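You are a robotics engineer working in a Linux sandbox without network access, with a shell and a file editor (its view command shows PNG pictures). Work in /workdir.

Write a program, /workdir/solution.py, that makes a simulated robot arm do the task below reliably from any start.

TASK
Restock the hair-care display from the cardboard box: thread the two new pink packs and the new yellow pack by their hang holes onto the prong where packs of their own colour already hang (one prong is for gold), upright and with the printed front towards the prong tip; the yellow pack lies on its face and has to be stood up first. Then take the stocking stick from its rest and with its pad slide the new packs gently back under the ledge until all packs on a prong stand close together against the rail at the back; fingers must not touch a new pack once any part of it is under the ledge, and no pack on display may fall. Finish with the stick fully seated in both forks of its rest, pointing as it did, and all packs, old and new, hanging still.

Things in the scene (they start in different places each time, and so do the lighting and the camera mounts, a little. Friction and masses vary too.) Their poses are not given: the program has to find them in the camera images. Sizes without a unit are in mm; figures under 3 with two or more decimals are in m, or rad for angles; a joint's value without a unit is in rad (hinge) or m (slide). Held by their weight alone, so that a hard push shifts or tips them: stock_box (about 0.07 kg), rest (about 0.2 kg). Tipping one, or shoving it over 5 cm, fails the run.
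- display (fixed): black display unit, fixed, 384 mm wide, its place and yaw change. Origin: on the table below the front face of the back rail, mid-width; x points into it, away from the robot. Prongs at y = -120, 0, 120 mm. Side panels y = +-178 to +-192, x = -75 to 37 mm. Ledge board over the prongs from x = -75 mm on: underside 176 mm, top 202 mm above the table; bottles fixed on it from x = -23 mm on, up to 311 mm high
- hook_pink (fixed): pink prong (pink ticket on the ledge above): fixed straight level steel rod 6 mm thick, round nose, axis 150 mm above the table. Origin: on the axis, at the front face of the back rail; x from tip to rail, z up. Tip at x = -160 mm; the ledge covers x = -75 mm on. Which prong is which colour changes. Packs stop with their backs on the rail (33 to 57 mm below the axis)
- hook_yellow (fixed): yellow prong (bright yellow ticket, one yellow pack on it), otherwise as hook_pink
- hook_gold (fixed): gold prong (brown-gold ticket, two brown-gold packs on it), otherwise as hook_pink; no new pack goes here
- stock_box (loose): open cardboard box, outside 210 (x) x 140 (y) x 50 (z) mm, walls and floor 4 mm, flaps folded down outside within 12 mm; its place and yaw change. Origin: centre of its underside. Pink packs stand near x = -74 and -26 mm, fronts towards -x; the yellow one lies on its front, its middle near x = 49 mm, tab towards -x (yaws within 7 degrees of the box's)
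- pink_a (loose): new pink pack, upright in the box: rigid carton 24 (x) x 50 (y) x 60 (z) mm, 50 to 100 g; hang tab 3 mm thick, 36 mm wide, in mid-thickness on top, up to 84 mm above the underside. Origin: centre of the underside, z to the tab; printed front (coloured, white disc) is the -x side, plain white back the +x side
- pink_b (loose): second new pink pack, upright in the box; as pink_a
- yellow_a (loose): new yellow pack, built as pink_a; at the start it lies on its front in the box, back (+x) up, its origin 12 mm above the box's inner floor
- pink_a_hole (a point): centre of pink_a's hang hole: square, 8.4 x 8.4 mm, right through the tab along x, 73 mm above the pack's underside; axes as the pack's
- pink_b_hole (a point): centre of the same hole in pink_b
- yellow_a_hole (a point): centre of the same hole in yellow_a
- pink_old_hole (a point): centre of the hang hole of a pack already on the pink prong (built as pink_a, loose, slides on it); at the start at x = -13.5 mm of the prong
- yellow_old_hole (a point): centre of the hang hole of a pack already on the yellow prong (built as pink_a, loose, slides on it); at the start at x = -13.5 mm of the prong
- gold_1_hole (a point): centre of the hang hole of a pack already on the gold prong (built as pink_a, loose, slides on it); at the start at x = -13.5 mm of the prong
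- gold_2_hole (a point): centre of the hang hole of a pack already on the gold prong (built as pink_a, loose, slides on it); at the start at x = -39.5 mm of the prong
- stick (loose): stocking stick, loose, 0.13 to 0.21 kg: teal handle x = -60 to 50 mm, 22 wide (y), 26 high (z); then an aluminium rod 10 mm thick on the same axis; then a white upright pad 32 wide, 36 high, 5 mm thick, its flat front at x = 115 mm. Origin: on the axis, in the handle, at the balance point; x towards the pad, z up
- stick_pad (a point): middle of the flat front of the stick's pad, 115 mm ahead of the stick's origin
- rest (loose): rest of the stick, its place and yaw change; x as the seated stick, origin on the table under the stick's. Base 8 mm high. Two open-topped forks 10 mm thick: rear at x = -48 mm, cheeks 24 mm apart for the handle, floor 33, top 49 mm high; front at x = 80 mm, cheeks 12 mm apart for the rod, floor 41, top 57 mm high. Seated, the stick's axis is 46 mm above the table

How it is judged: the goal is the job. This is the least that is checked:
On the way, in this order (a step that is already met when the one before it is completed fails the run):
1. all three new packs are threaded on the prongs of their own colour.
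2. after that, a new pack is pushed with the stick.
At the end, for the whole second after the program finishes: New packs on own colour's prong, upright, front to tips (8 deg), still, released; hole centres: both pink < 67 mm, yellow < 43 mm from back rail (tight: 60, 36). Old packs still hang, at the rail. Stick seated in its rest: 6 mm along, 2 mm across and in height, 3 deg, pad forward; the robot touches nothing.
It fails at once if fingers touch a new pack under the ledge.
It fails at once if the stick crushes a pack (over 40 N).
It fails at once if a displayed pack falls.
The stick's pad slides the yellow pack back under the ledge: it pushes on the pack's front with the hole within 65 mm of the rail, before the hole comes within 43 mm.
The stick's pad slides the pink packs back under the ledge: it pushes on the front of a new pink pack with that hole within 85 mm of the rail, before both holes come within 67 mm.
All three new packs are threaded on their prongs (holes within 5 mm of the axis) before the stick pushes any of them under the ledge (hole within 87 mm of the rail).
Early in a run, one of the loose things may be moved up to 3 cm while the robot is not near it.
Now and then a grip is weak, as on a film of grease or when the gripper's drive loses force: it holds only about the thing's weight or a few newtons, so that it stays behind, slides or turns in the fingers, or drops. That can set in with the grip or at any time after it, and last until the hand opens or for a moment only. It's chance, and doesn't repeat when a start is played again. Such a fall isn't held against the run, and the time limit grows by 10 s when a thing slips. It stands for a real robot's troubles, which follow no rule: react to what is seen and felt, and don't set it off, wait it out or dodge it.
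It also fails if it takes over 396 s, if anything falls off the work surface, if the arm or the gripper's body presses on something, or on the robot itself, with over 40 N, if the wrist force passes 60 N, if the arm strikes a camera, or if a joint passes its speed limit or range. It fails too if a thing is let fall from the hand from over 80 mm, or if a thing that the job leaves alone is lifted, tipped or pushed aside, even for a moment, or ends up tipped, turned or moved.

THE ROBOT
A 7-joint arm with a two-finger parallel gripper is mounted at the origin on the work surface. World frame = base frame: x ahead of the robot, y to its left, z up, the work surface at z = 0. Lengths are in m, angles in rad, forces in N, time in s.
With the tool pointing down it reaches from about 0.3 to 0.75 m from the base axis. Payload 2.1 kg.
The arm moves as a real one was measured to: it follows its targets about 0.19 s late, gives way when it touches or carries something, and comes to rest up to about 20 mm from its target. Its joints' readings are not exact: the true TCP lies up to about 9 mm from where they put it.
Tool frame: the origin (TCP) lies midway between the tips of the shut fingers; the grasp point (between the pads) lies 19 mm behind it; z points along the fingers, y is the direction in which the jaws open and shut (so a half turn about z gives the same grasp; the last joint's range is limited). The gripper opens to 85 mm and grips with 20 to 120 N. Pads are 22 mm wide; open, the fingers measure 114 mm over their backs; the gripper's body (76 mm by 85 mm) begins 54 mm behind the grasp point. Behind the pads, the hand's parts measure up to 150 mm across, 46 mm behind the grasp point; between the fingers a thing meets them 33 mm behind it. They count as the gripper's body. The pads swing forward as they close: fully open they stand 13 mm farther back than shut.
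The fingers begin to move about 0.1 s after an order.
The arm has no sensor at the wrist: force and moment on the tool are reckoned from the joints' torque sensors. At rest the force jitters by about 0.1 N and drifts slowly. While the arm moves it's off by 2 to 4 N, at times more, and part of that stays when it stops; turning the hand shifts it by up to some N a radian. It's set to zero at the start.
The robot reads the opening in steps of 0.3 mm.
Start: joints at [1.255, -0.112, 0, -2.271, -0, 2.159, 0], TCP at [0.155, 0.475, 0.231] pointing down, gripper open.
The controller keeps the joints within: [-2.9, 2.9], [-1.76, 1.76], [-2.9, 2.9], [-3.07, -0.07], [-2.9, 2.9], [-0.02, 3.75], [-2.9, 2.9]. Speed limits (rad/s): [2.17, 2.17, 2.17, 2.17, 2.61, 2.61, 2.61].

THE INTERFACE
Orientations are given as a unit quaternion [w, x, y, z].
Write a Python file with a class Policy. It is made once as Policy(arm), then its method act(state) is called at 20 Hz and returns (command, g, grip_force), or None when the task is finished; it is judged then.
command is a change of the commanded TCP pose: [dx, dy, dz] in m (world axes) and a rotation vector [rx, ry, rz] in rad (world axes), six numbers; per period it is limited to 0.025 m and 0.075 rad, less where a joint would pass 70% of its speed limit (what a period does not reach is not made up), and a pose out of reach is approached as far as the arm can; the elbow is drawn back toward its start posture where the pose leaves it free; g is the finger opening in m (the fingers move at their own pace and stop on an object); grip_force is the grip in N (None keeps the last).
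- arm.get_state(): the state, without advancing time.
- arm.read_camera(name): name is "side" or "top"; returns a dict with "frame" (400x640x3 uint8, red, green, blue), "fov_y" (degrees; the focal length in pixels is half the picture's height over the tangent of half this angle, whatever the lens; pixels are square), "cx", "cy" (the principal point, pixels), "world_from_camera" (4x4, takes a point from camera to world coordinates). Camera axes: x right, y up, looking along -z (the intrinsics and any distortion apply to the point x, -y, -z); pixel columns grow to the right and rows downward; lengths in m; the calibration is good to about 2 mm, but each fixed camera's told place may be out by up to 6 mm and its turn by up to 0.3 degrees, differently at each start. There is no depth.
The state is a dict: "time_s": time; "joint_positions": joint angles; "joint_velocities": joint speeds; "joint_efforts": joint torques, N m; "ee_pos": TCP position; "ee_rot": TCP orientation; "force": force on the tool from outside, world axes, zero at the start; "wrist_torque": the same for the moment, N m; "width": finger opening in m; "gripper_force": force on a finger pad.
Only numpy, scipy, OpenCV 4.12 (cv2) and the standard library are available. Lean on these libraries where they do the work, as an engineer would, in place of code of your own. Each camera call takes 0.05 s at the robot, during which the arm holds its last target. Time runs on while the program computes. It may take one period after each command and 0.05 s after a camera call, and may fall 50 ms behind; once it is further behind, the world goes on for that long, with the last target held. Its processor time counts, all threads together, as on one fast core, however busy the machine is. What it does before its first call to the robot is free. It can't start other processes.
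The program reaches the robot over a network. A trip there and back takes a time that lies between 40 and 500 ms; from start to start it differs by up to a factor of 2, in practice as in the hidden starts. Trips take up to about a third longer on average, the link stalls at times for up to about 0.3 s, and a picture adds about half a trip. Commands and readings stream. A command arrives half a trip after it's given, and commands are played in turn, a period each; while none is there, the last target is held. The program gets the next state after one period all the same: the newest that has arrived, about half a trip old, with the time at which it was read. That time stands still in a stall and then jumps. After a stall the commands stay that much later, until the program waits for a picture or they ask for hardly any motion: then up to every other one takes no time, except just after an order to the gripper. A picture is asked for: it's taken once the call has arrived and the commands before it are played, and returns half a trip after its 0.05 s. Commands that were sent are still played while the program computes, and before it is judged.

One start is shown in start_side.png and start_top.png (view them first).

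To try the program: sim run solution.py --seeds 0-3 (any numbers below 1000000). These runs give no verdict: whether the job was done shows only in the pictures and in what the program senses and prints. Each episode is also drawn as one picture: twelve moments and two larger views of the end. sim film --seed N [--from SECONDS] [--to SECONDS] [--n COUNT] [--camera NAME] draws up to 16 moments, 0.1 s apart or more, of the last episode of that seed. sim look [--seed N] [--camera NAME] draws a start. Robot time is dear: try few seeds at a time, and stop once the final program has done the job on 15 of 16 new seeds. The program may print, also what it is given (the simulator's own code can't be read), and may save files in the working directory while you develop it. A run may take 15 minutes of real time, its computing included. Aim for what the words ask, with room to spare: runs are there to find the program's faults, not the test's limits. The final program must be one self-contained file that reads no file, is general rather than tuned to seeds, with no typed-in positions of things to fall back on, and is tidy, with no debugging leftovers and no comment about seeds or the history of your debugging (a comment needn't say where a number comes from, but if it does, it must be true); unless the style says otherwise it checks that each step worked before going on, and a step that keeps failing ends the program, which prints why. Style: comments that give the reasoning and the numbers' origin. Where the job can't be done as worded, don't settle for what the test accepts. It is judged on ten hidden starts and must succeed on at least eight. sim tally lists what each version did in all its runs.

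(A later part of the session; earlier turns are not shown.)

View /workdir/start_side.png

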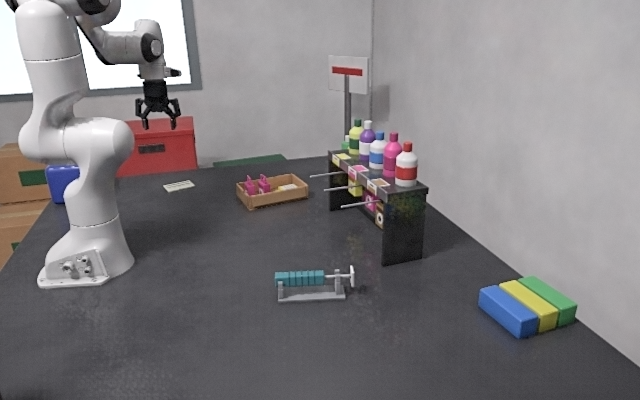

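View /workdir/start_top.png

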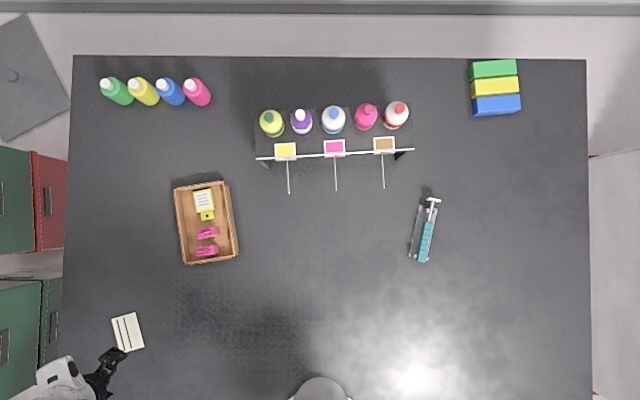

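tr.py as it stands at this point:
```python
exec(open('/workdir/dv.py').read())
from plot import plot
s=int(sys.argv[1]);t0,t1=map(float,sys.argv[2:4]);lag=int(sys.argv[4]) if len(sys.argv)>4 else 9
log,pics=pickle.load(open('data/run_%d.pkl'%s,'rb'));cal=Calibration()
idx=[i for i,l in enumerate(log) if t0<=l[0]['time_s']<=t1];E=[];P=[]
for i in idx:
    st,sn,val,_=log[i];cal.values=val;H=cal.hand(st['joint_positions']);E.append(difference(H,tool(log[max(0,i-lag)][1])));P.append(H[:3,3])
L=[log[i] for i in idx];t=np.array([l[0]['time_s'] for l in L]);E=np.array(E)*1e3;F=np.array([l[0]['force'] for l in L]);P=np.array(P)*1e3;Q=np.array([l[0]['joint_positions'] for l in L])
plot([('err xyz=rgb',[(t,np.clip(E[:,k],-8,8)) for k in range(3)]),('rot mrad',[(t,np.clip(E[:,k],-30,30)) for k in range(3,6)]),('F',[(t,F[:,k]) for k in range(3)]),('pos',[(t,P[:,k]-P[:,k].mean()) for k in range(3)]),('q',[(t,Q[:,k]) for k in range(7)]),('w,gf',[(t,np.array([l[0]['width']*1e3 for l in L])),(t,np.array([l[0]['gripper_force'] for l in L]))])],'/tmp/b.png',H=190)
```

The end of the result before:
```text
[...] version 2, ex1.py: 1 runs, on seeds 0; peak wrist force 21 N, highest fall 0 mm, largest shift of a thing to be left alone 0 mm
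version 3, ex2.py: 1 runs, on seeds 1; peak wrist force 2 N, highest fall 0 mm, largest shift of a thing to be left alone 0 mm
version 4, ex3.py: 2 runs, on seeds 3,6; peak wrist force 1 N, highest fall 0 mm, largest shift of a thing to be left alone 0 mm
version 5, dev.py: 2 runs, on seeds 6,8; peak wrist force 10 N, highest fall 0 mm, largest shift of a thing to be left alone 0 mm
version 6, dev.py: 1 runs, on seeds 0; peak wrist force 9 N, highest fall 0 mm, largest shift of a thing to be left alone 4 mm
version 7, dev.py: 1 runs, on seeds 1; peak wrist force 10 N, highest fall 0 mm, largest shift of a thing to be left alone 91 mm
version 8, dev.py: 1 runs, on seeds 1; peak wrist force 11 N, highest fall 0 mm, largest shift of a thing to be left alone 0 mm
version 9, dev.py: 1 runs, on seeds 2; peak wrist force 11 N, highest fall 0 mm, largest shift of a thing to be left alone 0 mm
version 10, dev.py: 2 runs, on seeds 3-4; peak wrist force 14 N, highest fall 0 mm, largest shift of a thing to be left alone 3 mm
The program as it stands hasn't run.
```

```bash
cd /workdir && cat data/out_3.txt | cut -c1-220; echo ------; cat data/out_4.txt | cut -c1-220; cat dv.py sub.py; ls; nproc
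```

```text
seed 3: ran (258.08 s, 4.59 s of it while the program computed)
  peaks (forces smoothed over 0.04 s; joint_speed as a share of its limit): {'wrist_N': 12.33, 'joint_speed': 0.48}
  printed:
    0.0 tie teal [-0.72 -0.08 -1.27] 0.97
    0.0 hand side [1.9  3.46] 0.68786114
    4.2 hand top [0.45 0.92] 0.34839833
    4.2 hand side [ 1.31 -1.23] 0.70719725
    6.3 hand side [ 0.78 -0.41] 0.72693473
    9.4 pinch 5.33 [-143.28  117.99  123.82]
    12.5 hand side [ 0.34 -1.1 ] 0.7025504
    15.5 pinch 5.03 [-144.41   -0.14  124.5 ]
    18.6 box [521.15 291.82] -6.04
    18.6 hanging pink 0 0.0 0.6387793 []
    18.6 hanging yellow 0 0.4539038 0.41753423 []
    18.6 pack pink 197 upright [450.47 302.99   4.  ] -0.17 0.99
    18.6 pack pink 190 upright [497.43 297.21   4.  ] -5.86 0.99
    18.6 tie pink [-1.84  0.01 -1.66] 0.96
    18.6 pack pink 197 upright [449.84 303.29   4.  ] -0.10 0.99
    18.6 pack pink 190 upright [496.8  297.54   4.  ] -5.81 0.99
    23.1 hand side [ 0.23 -0.65] 0.75133103
    27.2 grip 49.43 52.41 [ 0.52  0.22  1.24  1.07 -2.76 -4.52]
    31.6 in hand pink [-2.48 -0.04  0.65  0.01 -0.65  0.  ] 0.96
    34.3 touch [ 1.    1.05  1.16  1.32  1.46  1.16 10.81  5.74]
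    34.3 height error -3.96
    43.3 thread False [27.87 -0.17 -0.38] [-0.81 -1.81 -2.61]
    44.2 touch [1.55 1.82 2.01 2.73 3.02 3.21 3.74 4.04]
    44.2 carried True [ 0.44  0.09 -1.18]
    47.7 box [520.69 292.22] -6.08
    47.7 hanging pink 27 54.263897 35.03627 [-145.]
    47.7 hanging yellow 0 0.6429419 -0.15060303 []
    47.7 pack pink 188 upright [496.87 297.42   4.  ] -5.82 0.99
    52.2 hand side [ 0.31 -0.3 ] 0.7330123
    56.0 grip 49.43 52.37 [ 0.71  0.37  1.46  0.58 -2.98 -5.95]
    60.3 in hand pink [-2.65 -0.03  0.76  0.   -0.12  0.  ] 0.97
    63.1 touch [3.13 2.12 2.63 3.78 4.34 4.96 5.46 6.26]
    63.1 height error -0.11
    72.8 thread False [27.43 -0.21 -0.17] [-2.18 -2.2  -0.67]
    73.2 touch [1.81 1.84 1.66 1.67 1.91 1.54 4.34 3.63]
    73.2 carried True [ 0.24 -0.06 -1.19]
    76.7 box [520.43 292.11] -5.98
    76.7 hanging pink 49 51.766155 37.93949 [-147.]
    76.7 hanging yellow 0 0.47302002 -0.31773436 []
    76.7 pack yellow 263 on front [612.49 287.7   16.  ] -3.58 0.93
    81.3 hand side [ 0.28 -0.34] 0.7231693
    87.3 grip 49.14 53.23 [ 0.06 -0.42  0.19  0.18 -1.39  0.01]
    87 s, hang yellow pack 1: the grip has gone weak
    92.2 box [521.07 294.06] -6.10
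    92.2 hanging pink 49 51.763153 38.315594 [-147.]
    92.2 hanging yellow 0 0.6597217 -0.13383788 []
    92.2 pack yellow 267 on front [612.57 291.51  16.  ] -2.74 0.93
    97.3 hand side [ 0.28 -0.38] 0.7153947
    104.5 grip 49.14 53.20 [ 0.2  -0.15  0.53  1.25 -2.46  2.07]
    116.2 in hand yellow [ 0.04 -4.91  6.01  3.52  0.05  0.01] 0.95
    117 s, hang yellow pack 1: it slid 9 mm and turned 4 degrees in the fingers
    118.4 touch [1.29 0.66 0.52 0.89 4.87 2.64 5.17 6.05]
    125.3 box [521.02 293.59] -5.51
    125.3 hanging pink 49 51.628048 38.20027 [-147.]
    125.3 hanging yellow 0 0.48151612 -0.5311621 []
    125.3 pack yellow 195 upright [426.19 -71.05   0.  ] 90.22 0.99
    129.9 hand side [-0.14  0.09] 0.50371253
    134.3 grip 49.43 52.56 [ 1.32 -0.29  0.74  2.53 -3.27  1.85]
    138.3 in hand yellow [-3.49 -0.05  0.01 -0.03  2.17 -0.01] 0.92
    140.9 touch [0.01 0.54 2.36 3.27 3.66 4.45 5.21 5.56]
    140.9 height error 0.07
    148.7 thread False [27.14 -0.07  0.24] [-1.73 -1.03 -2.26]
    149.7 touch [1.43 1.55 2.06 2.43 3.05 3.36 3.75 4.38]
    149.7 carried True [ 0.56 -0.2  -1.74]
    153.1 box [521.17 294.01] -5.98
    153.1 hanging pink 49 51.54989 37.82322 [-147.]
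    153.1 hanging yellow 27 31.297886 21.329887 [-145.]
    153.1 tie teal [-0.33 -0.04  0.53] 0.97
    156.4 hand top [0.73 0.68] 0.38707706
    156.4 hand side [-0.1   0.75] 0.5429943
    156.4 stick [ 454.26 -288.82   46.19] [6.17 0.88 0.  ] [0.983, 0.973]
    156.4 stick [ 454.26 -288.82   46.19] [6.17 0.88 0.  ] [0.983, 0.973]
    160.6 hand side [ 0.1  -0.61] 0.65941364
    164.7 grip 21.02 69.90 [ 0.49 -0.73  0.72 -0.32 -1.77  3.69]
    164.7 in hand teal [ 0.49  0.05  1.55  0.13 -1.14 -0.  ] 0.93
    165 s, push the packs home and seat the stick: the grip has gone weak
    169.4 box [522.34 293.57] -5.99
    169.4 hanging pink 48 51.696037 37.44709 [-146.]
    169.4 hanging yellow 26 31.552519 21.660353 [-145.]
    169.4 stick [ 454.14 -288.57   45.83] [7.23 0.93 0.  ] [0.982, 0.973]
    173.5 hand side [ 0.16 -0.31] 0.6661211
    177.7 grip 21.02 70.17 [ 0.68 -0.48  0.33 -1.11 -2.88  3.37]
    177.7 in hand teal [ 0.62  0.08  1.53  0.12 -0.93  0.  ] 0.94
    184.5 in hand teal [ 1.04  0.02  0.41  0.01 -0.93 -0.  ] 0.90
    190.9 touch [3.55 3.69 3.95 4.42 4.75 4.81 5.01 5.14]
    190.9 push pink True 2.73 [-74.73 120.01 109.42]
    194.1 in hand teal [ 1.71  0.03  0.33  0.01 -0.85  0.  ] 0.86
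    196.0 in hand teal [ 8.82  0.11  4.02  0.04 -3.37 -0.  ] 0.59
    196 s, push the packs home and seat the stick: it is not to be seen between the fingers
    201.0 in hand teal [-0.78 -0.1   1.9   0.04 -0.3  -0.  ] 0.95
    209.1 touch [2.13 3.08 3.5  3.75 4.14 4.39 5.2  5.57]
    209.1 seat True [-0.26 -0.17  1.82 -2.26 -6.03 -1.02]
    213.2 box [522.29 293.83] -5.80
    213.2 hanging pink 0 3.2866309 17.953787 []
    213.2 hanging yellow 25 31.102013 21.234667 [-145.]
    213.2 stick [ 455.27 -287.71   45.93] [6.9  0.59 0.  ] [0.983, 0.973]
    218.4 hand side [ 0.07 -0.09] 0.67972195
    222.6 grip 21.02 69.97 [ 0.81 -0.43  0.46 -0.77 -3.02  0.04]
    222.6 in hand teal [ 0.53  0.07  1.74  0.1  -0.8   0.  ] 0.94
    228.8 in hand teal [ 1.08  0.02  0.38  0.01 -0.79  0.  ] 0.93
    236.0 touch [3.59 4.04 4.25 4.62 4.71 4.89 5.08 5.29]
    236.0 push yellow True 2.60 [-50.6   -0.55 109.62]
    239.2 in hand teal [ 1.53  0.02  0.22  0.01 -0.58  0.  ] 0.92
    243.3 in hand teal [-0.76 -0.1   1.45  0.03 -0.23  0.  ] 0.95
    251.2 touch [2.66 3.02 3.36 3.73 3.96 4.7  5.11 5.44]
    251.2 seat True [-0.66 -0.06  1.37 -1.6  -5.09 -1.07]
    255.2 box [522.23 293.66] -5.61
    255.2 hanging pink 0 3.652246 18.48249 []
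    255.2 hanging yellow 0 1.5084816 0.23801273 []
    255.2 stick [ 455.82 -286.74   46.16] [ 7.55  0.7  -0.  ] [0.982, 0.971]
    done: three packs hung and pushed home, the stick is in its rest
seed 3 drawn, picture: /workdir/pics/film_23_3.png
1 run
------
seed 4: ran (204.11 s, 2.17 s of it while the program computed)
  peaks (forces smoothed over 0.04 s; joint_speed as a share of its limit): {'wrist_N': 13.83, 'joint_speed': 0.48}
  printed:
    0.0 tie teal [ 3.63  0.75 -4.2 ] 0.98
    0.0 hand side [-1.56  0.19] 0.52363217
    4.4 hand top [1.68 0.2 ] 0.5194781
    4.4 hand side [-0.19 -0.87] 0.6310994
    7.7 hand side [-0.24 -0.36] 0.63747084
    10.8 pinch 5.33 [-144.46  120.05  124.3 ]
    14.4 hand side [-0.49 -0.05] 0.5416701
    17.6 pinch 5.03 [-144.02 -120.35  124.1 ]
    20.8 box [501.69 293.26] 0.63
    20.8 hanging pink 0 0.70548344 0.43456054 []
    20.8 hanging yellow 0 2.0539308 1.9067457 []
    20.8 pack pink 223 upright [427.87 292.01   4.  ] 2.35 0.99
    20.8 pack pink 220 upright [476.68 287.36   4.  ] -1.99 0.99
    20.8 tie pink [-2.43 -0.1   3.85] 0.98
    20.8 pack pink 223 upright [426.99 291.62   4.  ] 2.46 0.99
    20.8 pack pink 220 upright [475.96 286.62   4.  ] -1.94 0.99
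    24.8 hand side [-0.02 -0.88] 0.66199905
    29.0 grip 49.43 52.14 [ 0.58  0.35  0.7   0.42 -1.99 -4.45]
    34.3 in hand pink [-3.34  0.26 -0.07 -0.02 -0.25 -0.  ] 0.94
    37.3 touch [2.08 3.08 3.73 3.83 4.16 4.85 5.49 6.03]
    37.3 height error -0.26
    46.0 thread False [26.91  0.02 -0.25] [ 0.02  4.   -1.33]
    47.0 touch [1.7  1.91 2.29 2.74 3.19 3.38 3.85 3.91]
    47.0 carried True [ 0.92 -0.09 -1.15]
    50.8 box [500.88 292.78] 0.70
    50.8 hanging pink 28 56.623447 60.819386 [-146.]
    50.8 hanging yellow 0 1.7332032 1.4292969 []
    50.8 pack pink 215 upright [476.07 286.4    4.  ] -1.70 0.99
    55.2 hand side [ 0.03 -0.43] 0.63987947
    59.5 grip 49.43 52.33 [ 0.6   0.36  1.08  0.67 -3.22 -5.27]
    64.7 in hand pink [-3.74  0.3   0.2   0.12  1.47  0.  ] 0.97
    67.8 touch [2.09 2.46 2.97 3.67 3.97 4.5  5.69 6.12]
    67.8 height error -0.10
    75.2 thread False [27.02  0.63 -0.28] [ 1.47  3.08 -0.19]
    76.2 touch [1.55 1.93 2.23 2.52 3.03 3.36 3.64 3.74]
    76.2 carried True [ 1.16 -0.07 -1.1 ]
    79.9 box [500.86 292.79] 0.70
    79.9 hanging pink 52 57.774338 60.835865 [-146.]
    79.9 hanging yellow 0 1.8382618 1.1149464 []
    79.9 pack yellow 288 on front [588.82 285.54  16.  ] 1.50 0.95
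    84.9 hand side [-0.06 -0.17] 0.6647009
    91.3 grip 49.14 53.37 [ 0.2  -0.41  0.61  1.35 -1.46 -0.74]
    101.1 in hand yellow [-0.76 -8.74  6.4   2.24 -0.18  0.02] 0.94
    102 s, hang yellow pack 1: it slid 12 mm and turned 2 degrees in the fingers
    103.7 touch [ 0.15 -0.21  8.94  1.62  2.19  4.7   5.94  6.7 ]
    110.1 box [500.6  292.81] -0.41
    110.1 hanging pink 52 57.930336 60.796623 [-146.]
    110.1 hanging yellow 0 1.6682081 0.63676274 []
    110.1 pack yellow 202 upright [447.16 -26.71   0.  ] 85.92 0.99
    115.1 hand side [-0.39  0.75] 0.49624774
    119.2 grip 49.43 52.62 [ 0.83 -0.01  1.11  2.54 -1.32 -1.92]
    123.6 in hand yellow [-2.31  0.18 -0.57 -0.   -0.03  0.  ] 0.90
    126.6 touch [1.73 2.73 3.5  3.96 4.38 4.72 5.01 5.97]
    126.6 height error -0.22
    136.2 thread False [25.82 -0.8   0.35] [ 1.37  3.7  -1.71]
    137.2 touch [1.44 1.54 1.97 2.27 2.75 2.91 3.52 3.66]
    137.2 carried True [ 1.35 -0.12 -1.64]
    141.0 box [500.56 292.73] -0.28
    141.0 hanging pink 53 57.706646 60.95072 [-147.]
    141.0 hanging yellow 27 29.183832 22.356853 [-145.]
    141.0 tie teal [ 0.47  0.1  -1.01] 0.98
    144.6 hand top [ 0.23 -0.08] 0.6352067
    144.6 hand side [0.31 0.71] 0.48222563
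    144.6 stick [ 452.54 -274.96   45.39] [12.15  0.07 -0.  ] [0.989, 0.984]
    144.6 stick [ 452.54 -274.96   45.39] [12.15  0.07 -0.  ] [0.989, 0.984]
    149.5 hand side [ 0.97 -0.73] 0.5149508
    153.7 grip 21.02 69.43 [ 0.49 -0.71  0.84 -0.07 -1.85  3.86]
    153.7 in hand teal [-0.82 -0.18  0.11 -0.19  0.88  0.  ] 0.93
    160.8 in hand teal [ 1.24 -0.1   3.17  0.01  0.07  0.  ] 0.94
    167.9 touch [3.79 3.99 4.3  4.5  4.59 4.73 5.01 5.38]
    167.9 push yellow True 4.32 [-52.32 120.32 110.22]
    171.2 in hand teal [ 1.73 -0.14  3.12  0.03  0.31 -0.  ] 0.93
    174.9 in hand teal [-1.21  0.1   2.48  0.07  0.8   0.  ] 0.92
    181.1 touch [3.15 3.48 3.81 4.13 4.6  4.76 5.03 5.02]
    181.1 push pink True 3.06 [ -75.06 -120.06  109.89]
    184.1 in hand teal [-0.13  0.01  2.55  0.05  0.66 -0.  ] 0.92
    187.9 in hand teal [ 0.98  0.22  1.37  0.16 -0.72  0.  ] 0.93
    196.9 touch [2.76 3.47 3.9  4.44 4.86 4.96 5.56 5.84]
    196.9 seat True [ 1.11 -0.69  1.28 -6.67 -9.94 -3.35]
    201.2 box [500.92 293.65] 0.07
    201.2 hanging pink 0 11.107863 12.099432 []
    201.2 hanging yellow 0 1.4006958 2.7895606 []
    201.2 stick [ 453.74 -274.97   45.41] [12.67  0.06  0.  ] [0.989, 0.984]
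    done: three packs hung and pushed home, the stick is in its rest
seed 4 drawn, picture: /workdir/pics/film_24_4.png
1 run
import pickle,glob,time
import sys;sys.path.insert(0,"/workdir")
exec(''.join(open(f).read() for f in sorted(glob.glob('/workdir/src/[a-g]_*.py'))))
np.set_printoptions(precision=2,suppress=True,linewidth=200)
def overlay(shot,view,solids,center,size=(76,90),z=5,shift=(0,0),sil=False,gain=True):
    x,y=(np.array(center)-np.array(size)/2).astype(int);x=max(0,min(x,640-size[0]));y=max(0,min(y,400-size[1]))
    im=shot['frame'][y:y+size[1],x:x+size[0],::-1].astype('f4')
    if gain: im=255*(im/max(np.percentile(im,99),1))**.7
    im=cv2.resize(np.clip(im,0,255).astype('u1'),None,fx=z,fy=z,interpolation=cv2.INTER_CUBIC)
    m=np.zeros(im.shape[:2],'u1')
    for s in solids:
        p=((view.project(s.points)+shift-(x,y)+.5)*z-.5).astype('i4')
        for c,_ in s.faces:
            o=p[list(c)]
            if cv2.contourArea(o,True)<0:
                if sil: cv2.fillConvexPoly(m,o,255)
                else: cv2.polylines(im,[o],True,(0,255,0),1)
    if sil: cv2.drawContours(im,cv2.findContours(m,cv2.RETR_LIST,cv2.CHAIN_APPROX_NONE)[0],-1,(0,255,0),1)
    return im
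def sheet(ims,n,fn='/tmp/a.png'):
    ims=list(ims)+[np.zeros_like(ims[0])]*(-len(ims)%n)
    cv2.imwrite(fn,np.vstack([np.hstack(ims[i:i+n]) for i in range(0,len(ims),n)]))
def DBG(*a): pass
def sub(f,*pairs):
    s=open(f).read()
    for a,b in pairs:
        assert a in s,(f,a)
        s=s.replace(a,b)
    open(f,'w').write(s)
batch.py
data
dev.py
dv.py
ex1.py
ex2.py
ex3.py
ex4_body.py
grab.py
kin.py
mk.sh
pics
plot.py
rec.py
seed.txt
src
start_side.png
start_top.png
sub.py
tr.py
4
```

```bash
cd /workdir && cat tr.py; python3 tr.py 3 80 92; cat > /tmp/f.py <<'E'
exec(open('/workdir/dv.py').read())
s,t0,t1=int(sys.argv[1]),float(sys.argv[2]),float(sys.argv[3]);st=int(sys.argv[4]) if len(sys.argv)>4 else 4
log,pics=pickle.load(open(f'/workdir/data/run_{s}.pkl','rb'))
c=Calibration()
for S,stance,v,o in log[::st]:
    if t0<=S['time_s']<=t1:
        p=c.hand(np.array(S['joint_positions']),v)
        print('%.2f'%S['time_s'],stance[:3]*1e3,difference(p,tool(stance))*1e3,np.array(S['force']),'%.1f %.0f'%(S['width']*1e3,S['gripper_force']))
E
python3 /tmp/f.py 3 81 90
```

```bash
cd /workdir && sim film --seed 3 --from 83 --to 88 --n 6 --camera side; sim --help | head -30
```

```text
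exec(open('/workdir/dv.py').read())
from plot import plot
s=int(sys.argv[1]);t0,t1=map(float,sys.argv[2:4]);lag=int(sys.argv[4]) if len(sys.argv)>4 else 9
log,pics=pickle.load(open('data/run_%d.pkl'%s,'rb'));cal=Calibration()
idx=[i for i,l in enumerate(log) if t0<=l[0]['time_s']<=t1];E=[];P=[]
for i in idx:
    st,sn,val,_=log[i];cal.values=val;H=cal.hand(st['joint_positions']);E.append(difference(H,tool(log[max(0,i-lag)][1])));P.append(H[:3,3])
L=[log[i] for i in idx];t=np.array([l[0]['time_s'] for l in L]);E=np.array(E)*1e3;F=np.array([l[0]['force'] for l in L]);P=np.array(P)*1e3;Q=np.array([l[0]['joint_positions'] for l in L])
plot([('err xyz=rgb',[(t,np.clip(E[:,k],-8,8)) for k in range(3)]),('rot mrad',[(t,np.clip(E[:,k],-30,30)) for k in range(3,6)]),('F',[(t,F[:,k]) for k in range(3)]),('pos',[(t,P[:,k]-P[:,k].mean()) for k in range(3)]),('q',[(t,Q[:,k]) for k in range(7)]),('w,gf',[(t,np.array([l[0]['width']*1e3 for l in L])),(t,np.array([l[0]['gripper_force'] for l in L]))])],'/tmp/b.png',H=190)
81.06 [546.04 291.86  74.44] [-0.65 -2.22 -1.02 -1.93  6.06 -1.56] [-1.53 -2.32 -2.59] 66.0 0
81.29 [546.04 291.86  74.44] [-0.38 -0.91 -0.4  -0.53  3.93 -2.9 ] [-1.9  -2.64 -2.34] 66.0 0
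81.79 [548.99 291.68  68.1 ] [-2.01 -0.09  7.27 -1.25  0.21 -2.72] [-2.23 -2.13 -2.29] 66.0 0
82.00 [551.94 291.49  61.75] [-4.69 -0.3  13.21 -2.61 -0.87 -2.2 ] [-2.16 -2.18 -1.52] 66.0 0
82.17 [554.9  291.31  55.41] [-6.52 -0.31 15.94 -3.07 -3.1   1.99] [-2.43 -2.84 -1.83] 66.0 0
82.39 [557.85 291.12  49.06] [-6.6  -0.64 15.06 -3.22 -2.68  3.31] [-1.37 -1.76 -1.43] 66.0 0
82.58 [560.8  290.94  42.72] [-7.04 -0.42 15.53 -2.04 -1.44  1.83] [-1.77 -2.38 -1.36] 66.0 0
82.80 [563.75 290.75  36.38] [-7.08 -0.11 15.31  0.72  0.6  -1.89] [-1.45 -2.53 -0.81] 66.0 0
83.00 [566.71 290.57  30.03] [-7.1  -0.07 15.28  2.18  1.14 -4.07] [-1.66 -1.8  -1.22] 66.0 0
83.17 [569.66 290.38  23.69] [-7.66  0.13 16.26  2.42  1.25 -4.35] [-1.09 -1.52 -1.89] 66.0 0
83.39 [572.61 290.2   17.34] [-7.33  0.28 15.48  2.2   1.07 -3.98] [-0.68 -1.52 -1.67] 66.0 0
83.61 [575.57 290.01  11.  ] [-7.9   0.65 16.89  1.7   0.72 -3.42] [-0.84 -0.94 -2.26] 66.0 0
83.79 [575.57 290.01  11.  ] [-5.44  0.4  12.46  1.86  0.18 -3.3 ] [-1.14 -1.04 -2.17] 66.0 0
83.89 [575.57 290.01  11.  ] [-4.07  0.23  9.33  1.79  0.28 -3.2 ] [-1.53 -1.7  -2.16] 66.0 0
84.21 [575.57 290.01  11.  ] [-1.93 -0.58  0.55  1.07  2.32 -1.96] [-0.25 -1.08 -1.56] 66.0 0
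84.41 [575.57 290.01  11.  ] [-1.3  -0.1   1.    0.63  0.9  -1.17] [-0.2  -1.02 -1.4 ] 66.0 0
84.61 [575.57 290.01  11.  ] [-0.28  0.44  1.93  0.42 -0.85 -0.76] [-0.07 -1.31 -0.85] 66.0 0
84.81 [575.57 290.01  11.  ] [ 0.43  0.89  2.01  0.09 -1.63 -0.41] [-0.17 -1.36 -0.92] 66.0 0
85.01 [575.57 290.01  11.  ] [ 1.17  1.08  1.81 -0.13 -2.35 -0.22] [-0.21 -1.37 -0.66] 66.0 0
85.21 [575.57 290.01  11.  ] [ 1.67  1.17  1.32 -0.17 -2.93  0.02] [-0.98 -1.64 -0.5 ] 66.0 0
85.41 [575.57 290.01  11.  ] [ 1.68  1.14  1.22  0.19 -3.23  0.18] [-1.07 -1.46 -0.35] 66.0 0
85.59 [575.57 290.01  11.  ] [ 1.61  1.07  1.15  0.58 -3.39  0.1 ] [-0.84 -1.4  -0.33] 66.0 0
85.81 [575.57 290.01  11.  ] [ 1.51  0.99  1.08  1.11 -3.58 -0.11] [-0.72 -1.38 -0.3 ] 66.0 0
86.01 [575.57 290.01  11.  ] [ 1.34  0.85  0.98  1.34 -3.53 -0.29] [-0.58 -1.27  0.  ] 66.0 0
86.21 [575.57 290.01  11.  ] [ 1.08  0.57  0.83  1.15 -3.18 -0.43] [-0.69 -1.31 -0.26] 66.0 0
86.41 [575.57 290.01  11.  ] [ 0.67 -0.02  0.52  0.56 -2.41 -0.6 ] [-0.49 -0.95 -0.08] 66.0 0
86.58 [575.57 290.01  11.  ] [ 0.44 -0.25  0.37  0.37 -2.02 -0.67] [-0.63 -1.   -0.16] 66.0 0
86.81 [575.57 290.01  11.  ] [ 0.26 -0.41  0.25  0.21 -1.65 -0.76] [-0.66 -1.07 -0.19] 66.0 0
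87.01 [575.57 290.01  11.  ] [ 0.2  -0.45  0.22  0.15 -1.45 -0.82] [-0.7  -1.12 -0.35] 65.4 0
87.20 [575.57 290.01  11.  ] [ 0.28 -0.31  0.58  0.45 -2.28  0.27] [-0.33 -1.22 -0.41] 49.1 53
87.39 [575.57 290.01  12.84] [ 0.02 -0.43 -1.69  0.06 -1.17  0.01] [-0.02 -1.43 -0.57] 49.4 24
87.58 [575.54 289.58  11.06] [ 0.   -0.01 -0.01 -0.28 -0.72 -0.03] [-0.2  -1.63 -0.02] 49.7 13
87.81 [575.54 289.58  11.06] [-0.   -0.03  0.02 -0.45 -0.43 -0.09] [ 0.05 -1.59 -0.77] 49.7 13
87.99 [575.54 289.58  11.06] [-0.1   0.44  0.43 -0.4  -0.4   0.03] [-0.25 -1.24 -1.47] 49.7 13
88.17 [575.54 289.58  11.06] [-0.43  0.22 -0.13  0.11 -0.03  0.3 ] [-0.62 -0.56 -0.42] 49.7 13
88.35 [575.54 289.58  11.06] [-0.67 -0.45 -0.74 -1.05  0.98  0.09] [-0.29 -0.61 -1.4 ] 65.7 0
88.60 [575.54 289.58  11.06] [-0.62 -0.47 -0.88 -1.1   1.02 -0.04] [-0.08 -0.76 -1.17] 65.7 0
88.78 [571.1  289.86  20.6 ] [  3.79  -0.78 -10.39  -1.21   1.09  -0.12] [-0.21 -0.93 -1.26] 65.7 0
89.00 [561.63 290.45  40.96] [ 13.27  -1.38 -30.77  -1.1    0.96  -0.16] [-0.17 -0.86 -1.19] 65.7 0
89.21 [552.87 291.    59.78] [ 21.51  -2.11 -49.65  -2.52   1.32   0.87] [-0.53 -0.92 -1.9 ] 65.7 0
89.37 [550.23 291.17  65.44] [ 24.02  -1.07 -50.5   -3.3   -5.19   3.34] [-0.47 -1.79 -2.5 ] 65.7 0
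89.60 [550.23 291.17  93.64] [  18.03    1.33  -56.74  -11.95 -115.21    6.1 ] [ 0.51 -2.15 -0.45] 65.7 0
89.81 [550.23 291.17 122.5 ] [   8.22    3.76  -64.05  -15.44 -216.08    3.65] [-0.32 -0.13  0.03] 65.7 0
```

```text
picture: /workdir/pics/part_1_3.png
usage: sim [-h] {run,look,film,tally} ...

positional arguments:
  {run,look,film,tally}

options:
  -h, --help            show this help message and exit
```

View /workdir/pics/part_1_3.png

```bash
cd /workdir && cat > /tmp/v.py <<'E'
exec(open('/workdir/dv.py').read())
log,pics=pickle.load(open('/workdir/data/run_3.pkl','rb'))
ims=[]
for n,shot,st,v in pics:
    if n=='top' and 70<st['time_s']<130:
        V=View(n,shot);c=V.project([.54,.29,.03])
        print(st['time_s'],find_box(V)[:2,3]*1e3)
        ims.append(overlay(shot,V,[],c,(130,130),4))
sheet(ims,3)
E
python3 /tmp/v.py
```

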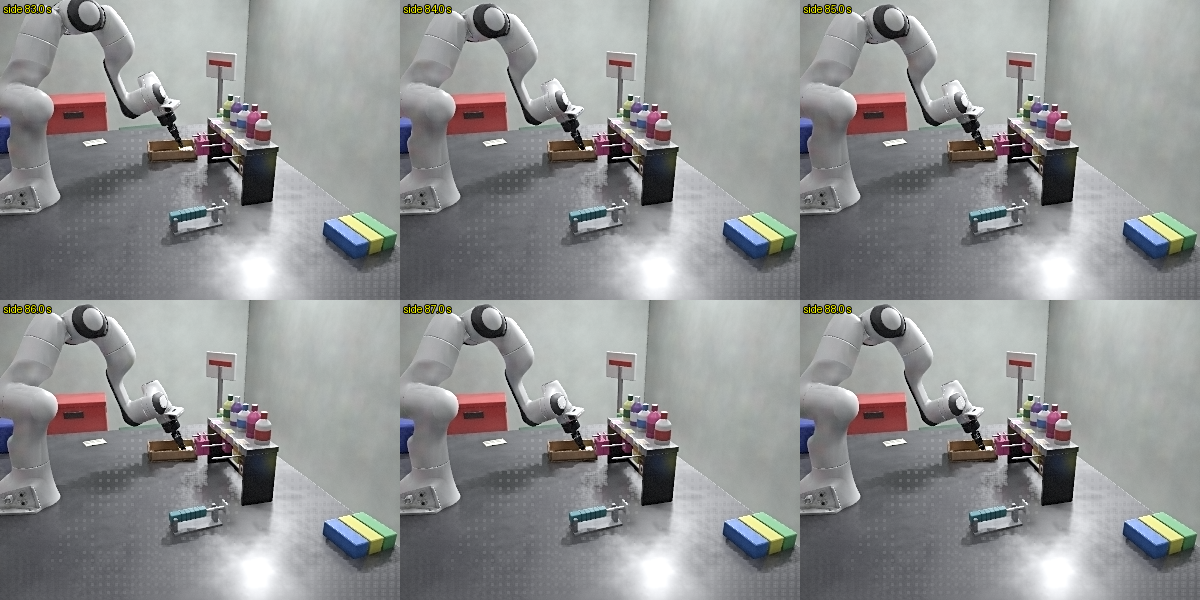

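```text
77.0417 [521.81 285.48]
92.7167 [522.45 287.49]
125.6667 [522.4  287.06]
```

```bash
cd /workdir && export OMP_NUM_THREADS=1 OPENBLAS_NUM_THREADS=1; cat > /tmp/v.py <<'E'
exec(open('/workdir/dv.py').read())
ims=[]
for s in (2,3,4):
    log,pics=pickle.load(open(f'/workdir/data/run_{s}.pkl','rb'))
    cal=Calibration();cal.values=log[-1][2]
    top=View('top',pics[0][1]);_,cols=find_tickets(top)
    sides=[p for p in pics if p[0]=='side']
    D=cal.display()
    hide=placed(D,[block((-75,37),(-192,-178),(0,176),True),block((-75,37),(-192,192),(176,202),True)])
    for k,(n,shot,st,v) in enumerate((sides[0],sides[-1])):
        V=View(n,shot);V.pose=cal.camera(V);allsol=[]
        for c in ('pink','yellow'):
            y=(cols.index(c)-1)*.12
            xs=[-13.5] if k==0 else ([-60,-36,-12] if c=='pink' else [-36,-12])
            shape=[so for x in xs for so in placed(transform([(x-xs[0])*MM,0,0]),SHAPES[c])]
            P=D@transform([xs[0]*MM,y,.0758])
            others=[]
            for c2 in cols:
                if c2!=c:
                    x2={'gold':[-39.5,-13.5],'pink':[-13.5] if k==0 else [-60,-36,-12],'yellow':[-13.5] if k==0 else [-36,-12]}[c2]
                    others+=colourless([so for x in x2 for so in placed(D@transform([x*MM,(cols.index(c2)-1)*.12,.0758]),SHAPES['pink'])])
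            f=fit_shape([V],c,shape,P,side_motions(P),hide+others)
            print(s,k,c,y,(np.linalg.inv(P)@f.pose)[:3,3]*1e3,round(f.score,2))
            allsol+=placed(P,shape[:2])
        ims.append(overlay(shot,V,allsol,V.project(apply(D,[-.05,0,.11])),(100,90),6))
sheet(ims,2)
E
python3 /tmp/v.py
```

View /tmp/a.png

```text
2 0 pink -0.12 [-0.  0.  0.] 0.0
2 0 yellow 0.0 [-0.67  0.   -2.98] 0.79
2 1 pink -0.12 [-1.16 -0.   -5.09] 0.91
2 1 yellow 0.0 [-49.02   0.     3.35] 0.3
3 0 pink 0.12 [-8.67  0.    0.52] 0.77
3 0 yellow 0.0 [-1.99  0.   -1.14] 0.86
3 1 pink 0.12 [-9.77  0.    1.86] 0.83
3 1 yellow 0.0 [-0.87  0.   -2.61] 0.9
4 0 pink -0.12 [-7.98 -0.   96.7 ] 0.61
4 0 yellow 0.12 [-5.99  0.    1.27] 0.26
4 1 pink -0.12 [-3.18  0.   -2.99] 0.89
4 1 yellow 0.12 [-6.18  0.   -1.41] 0.75
```

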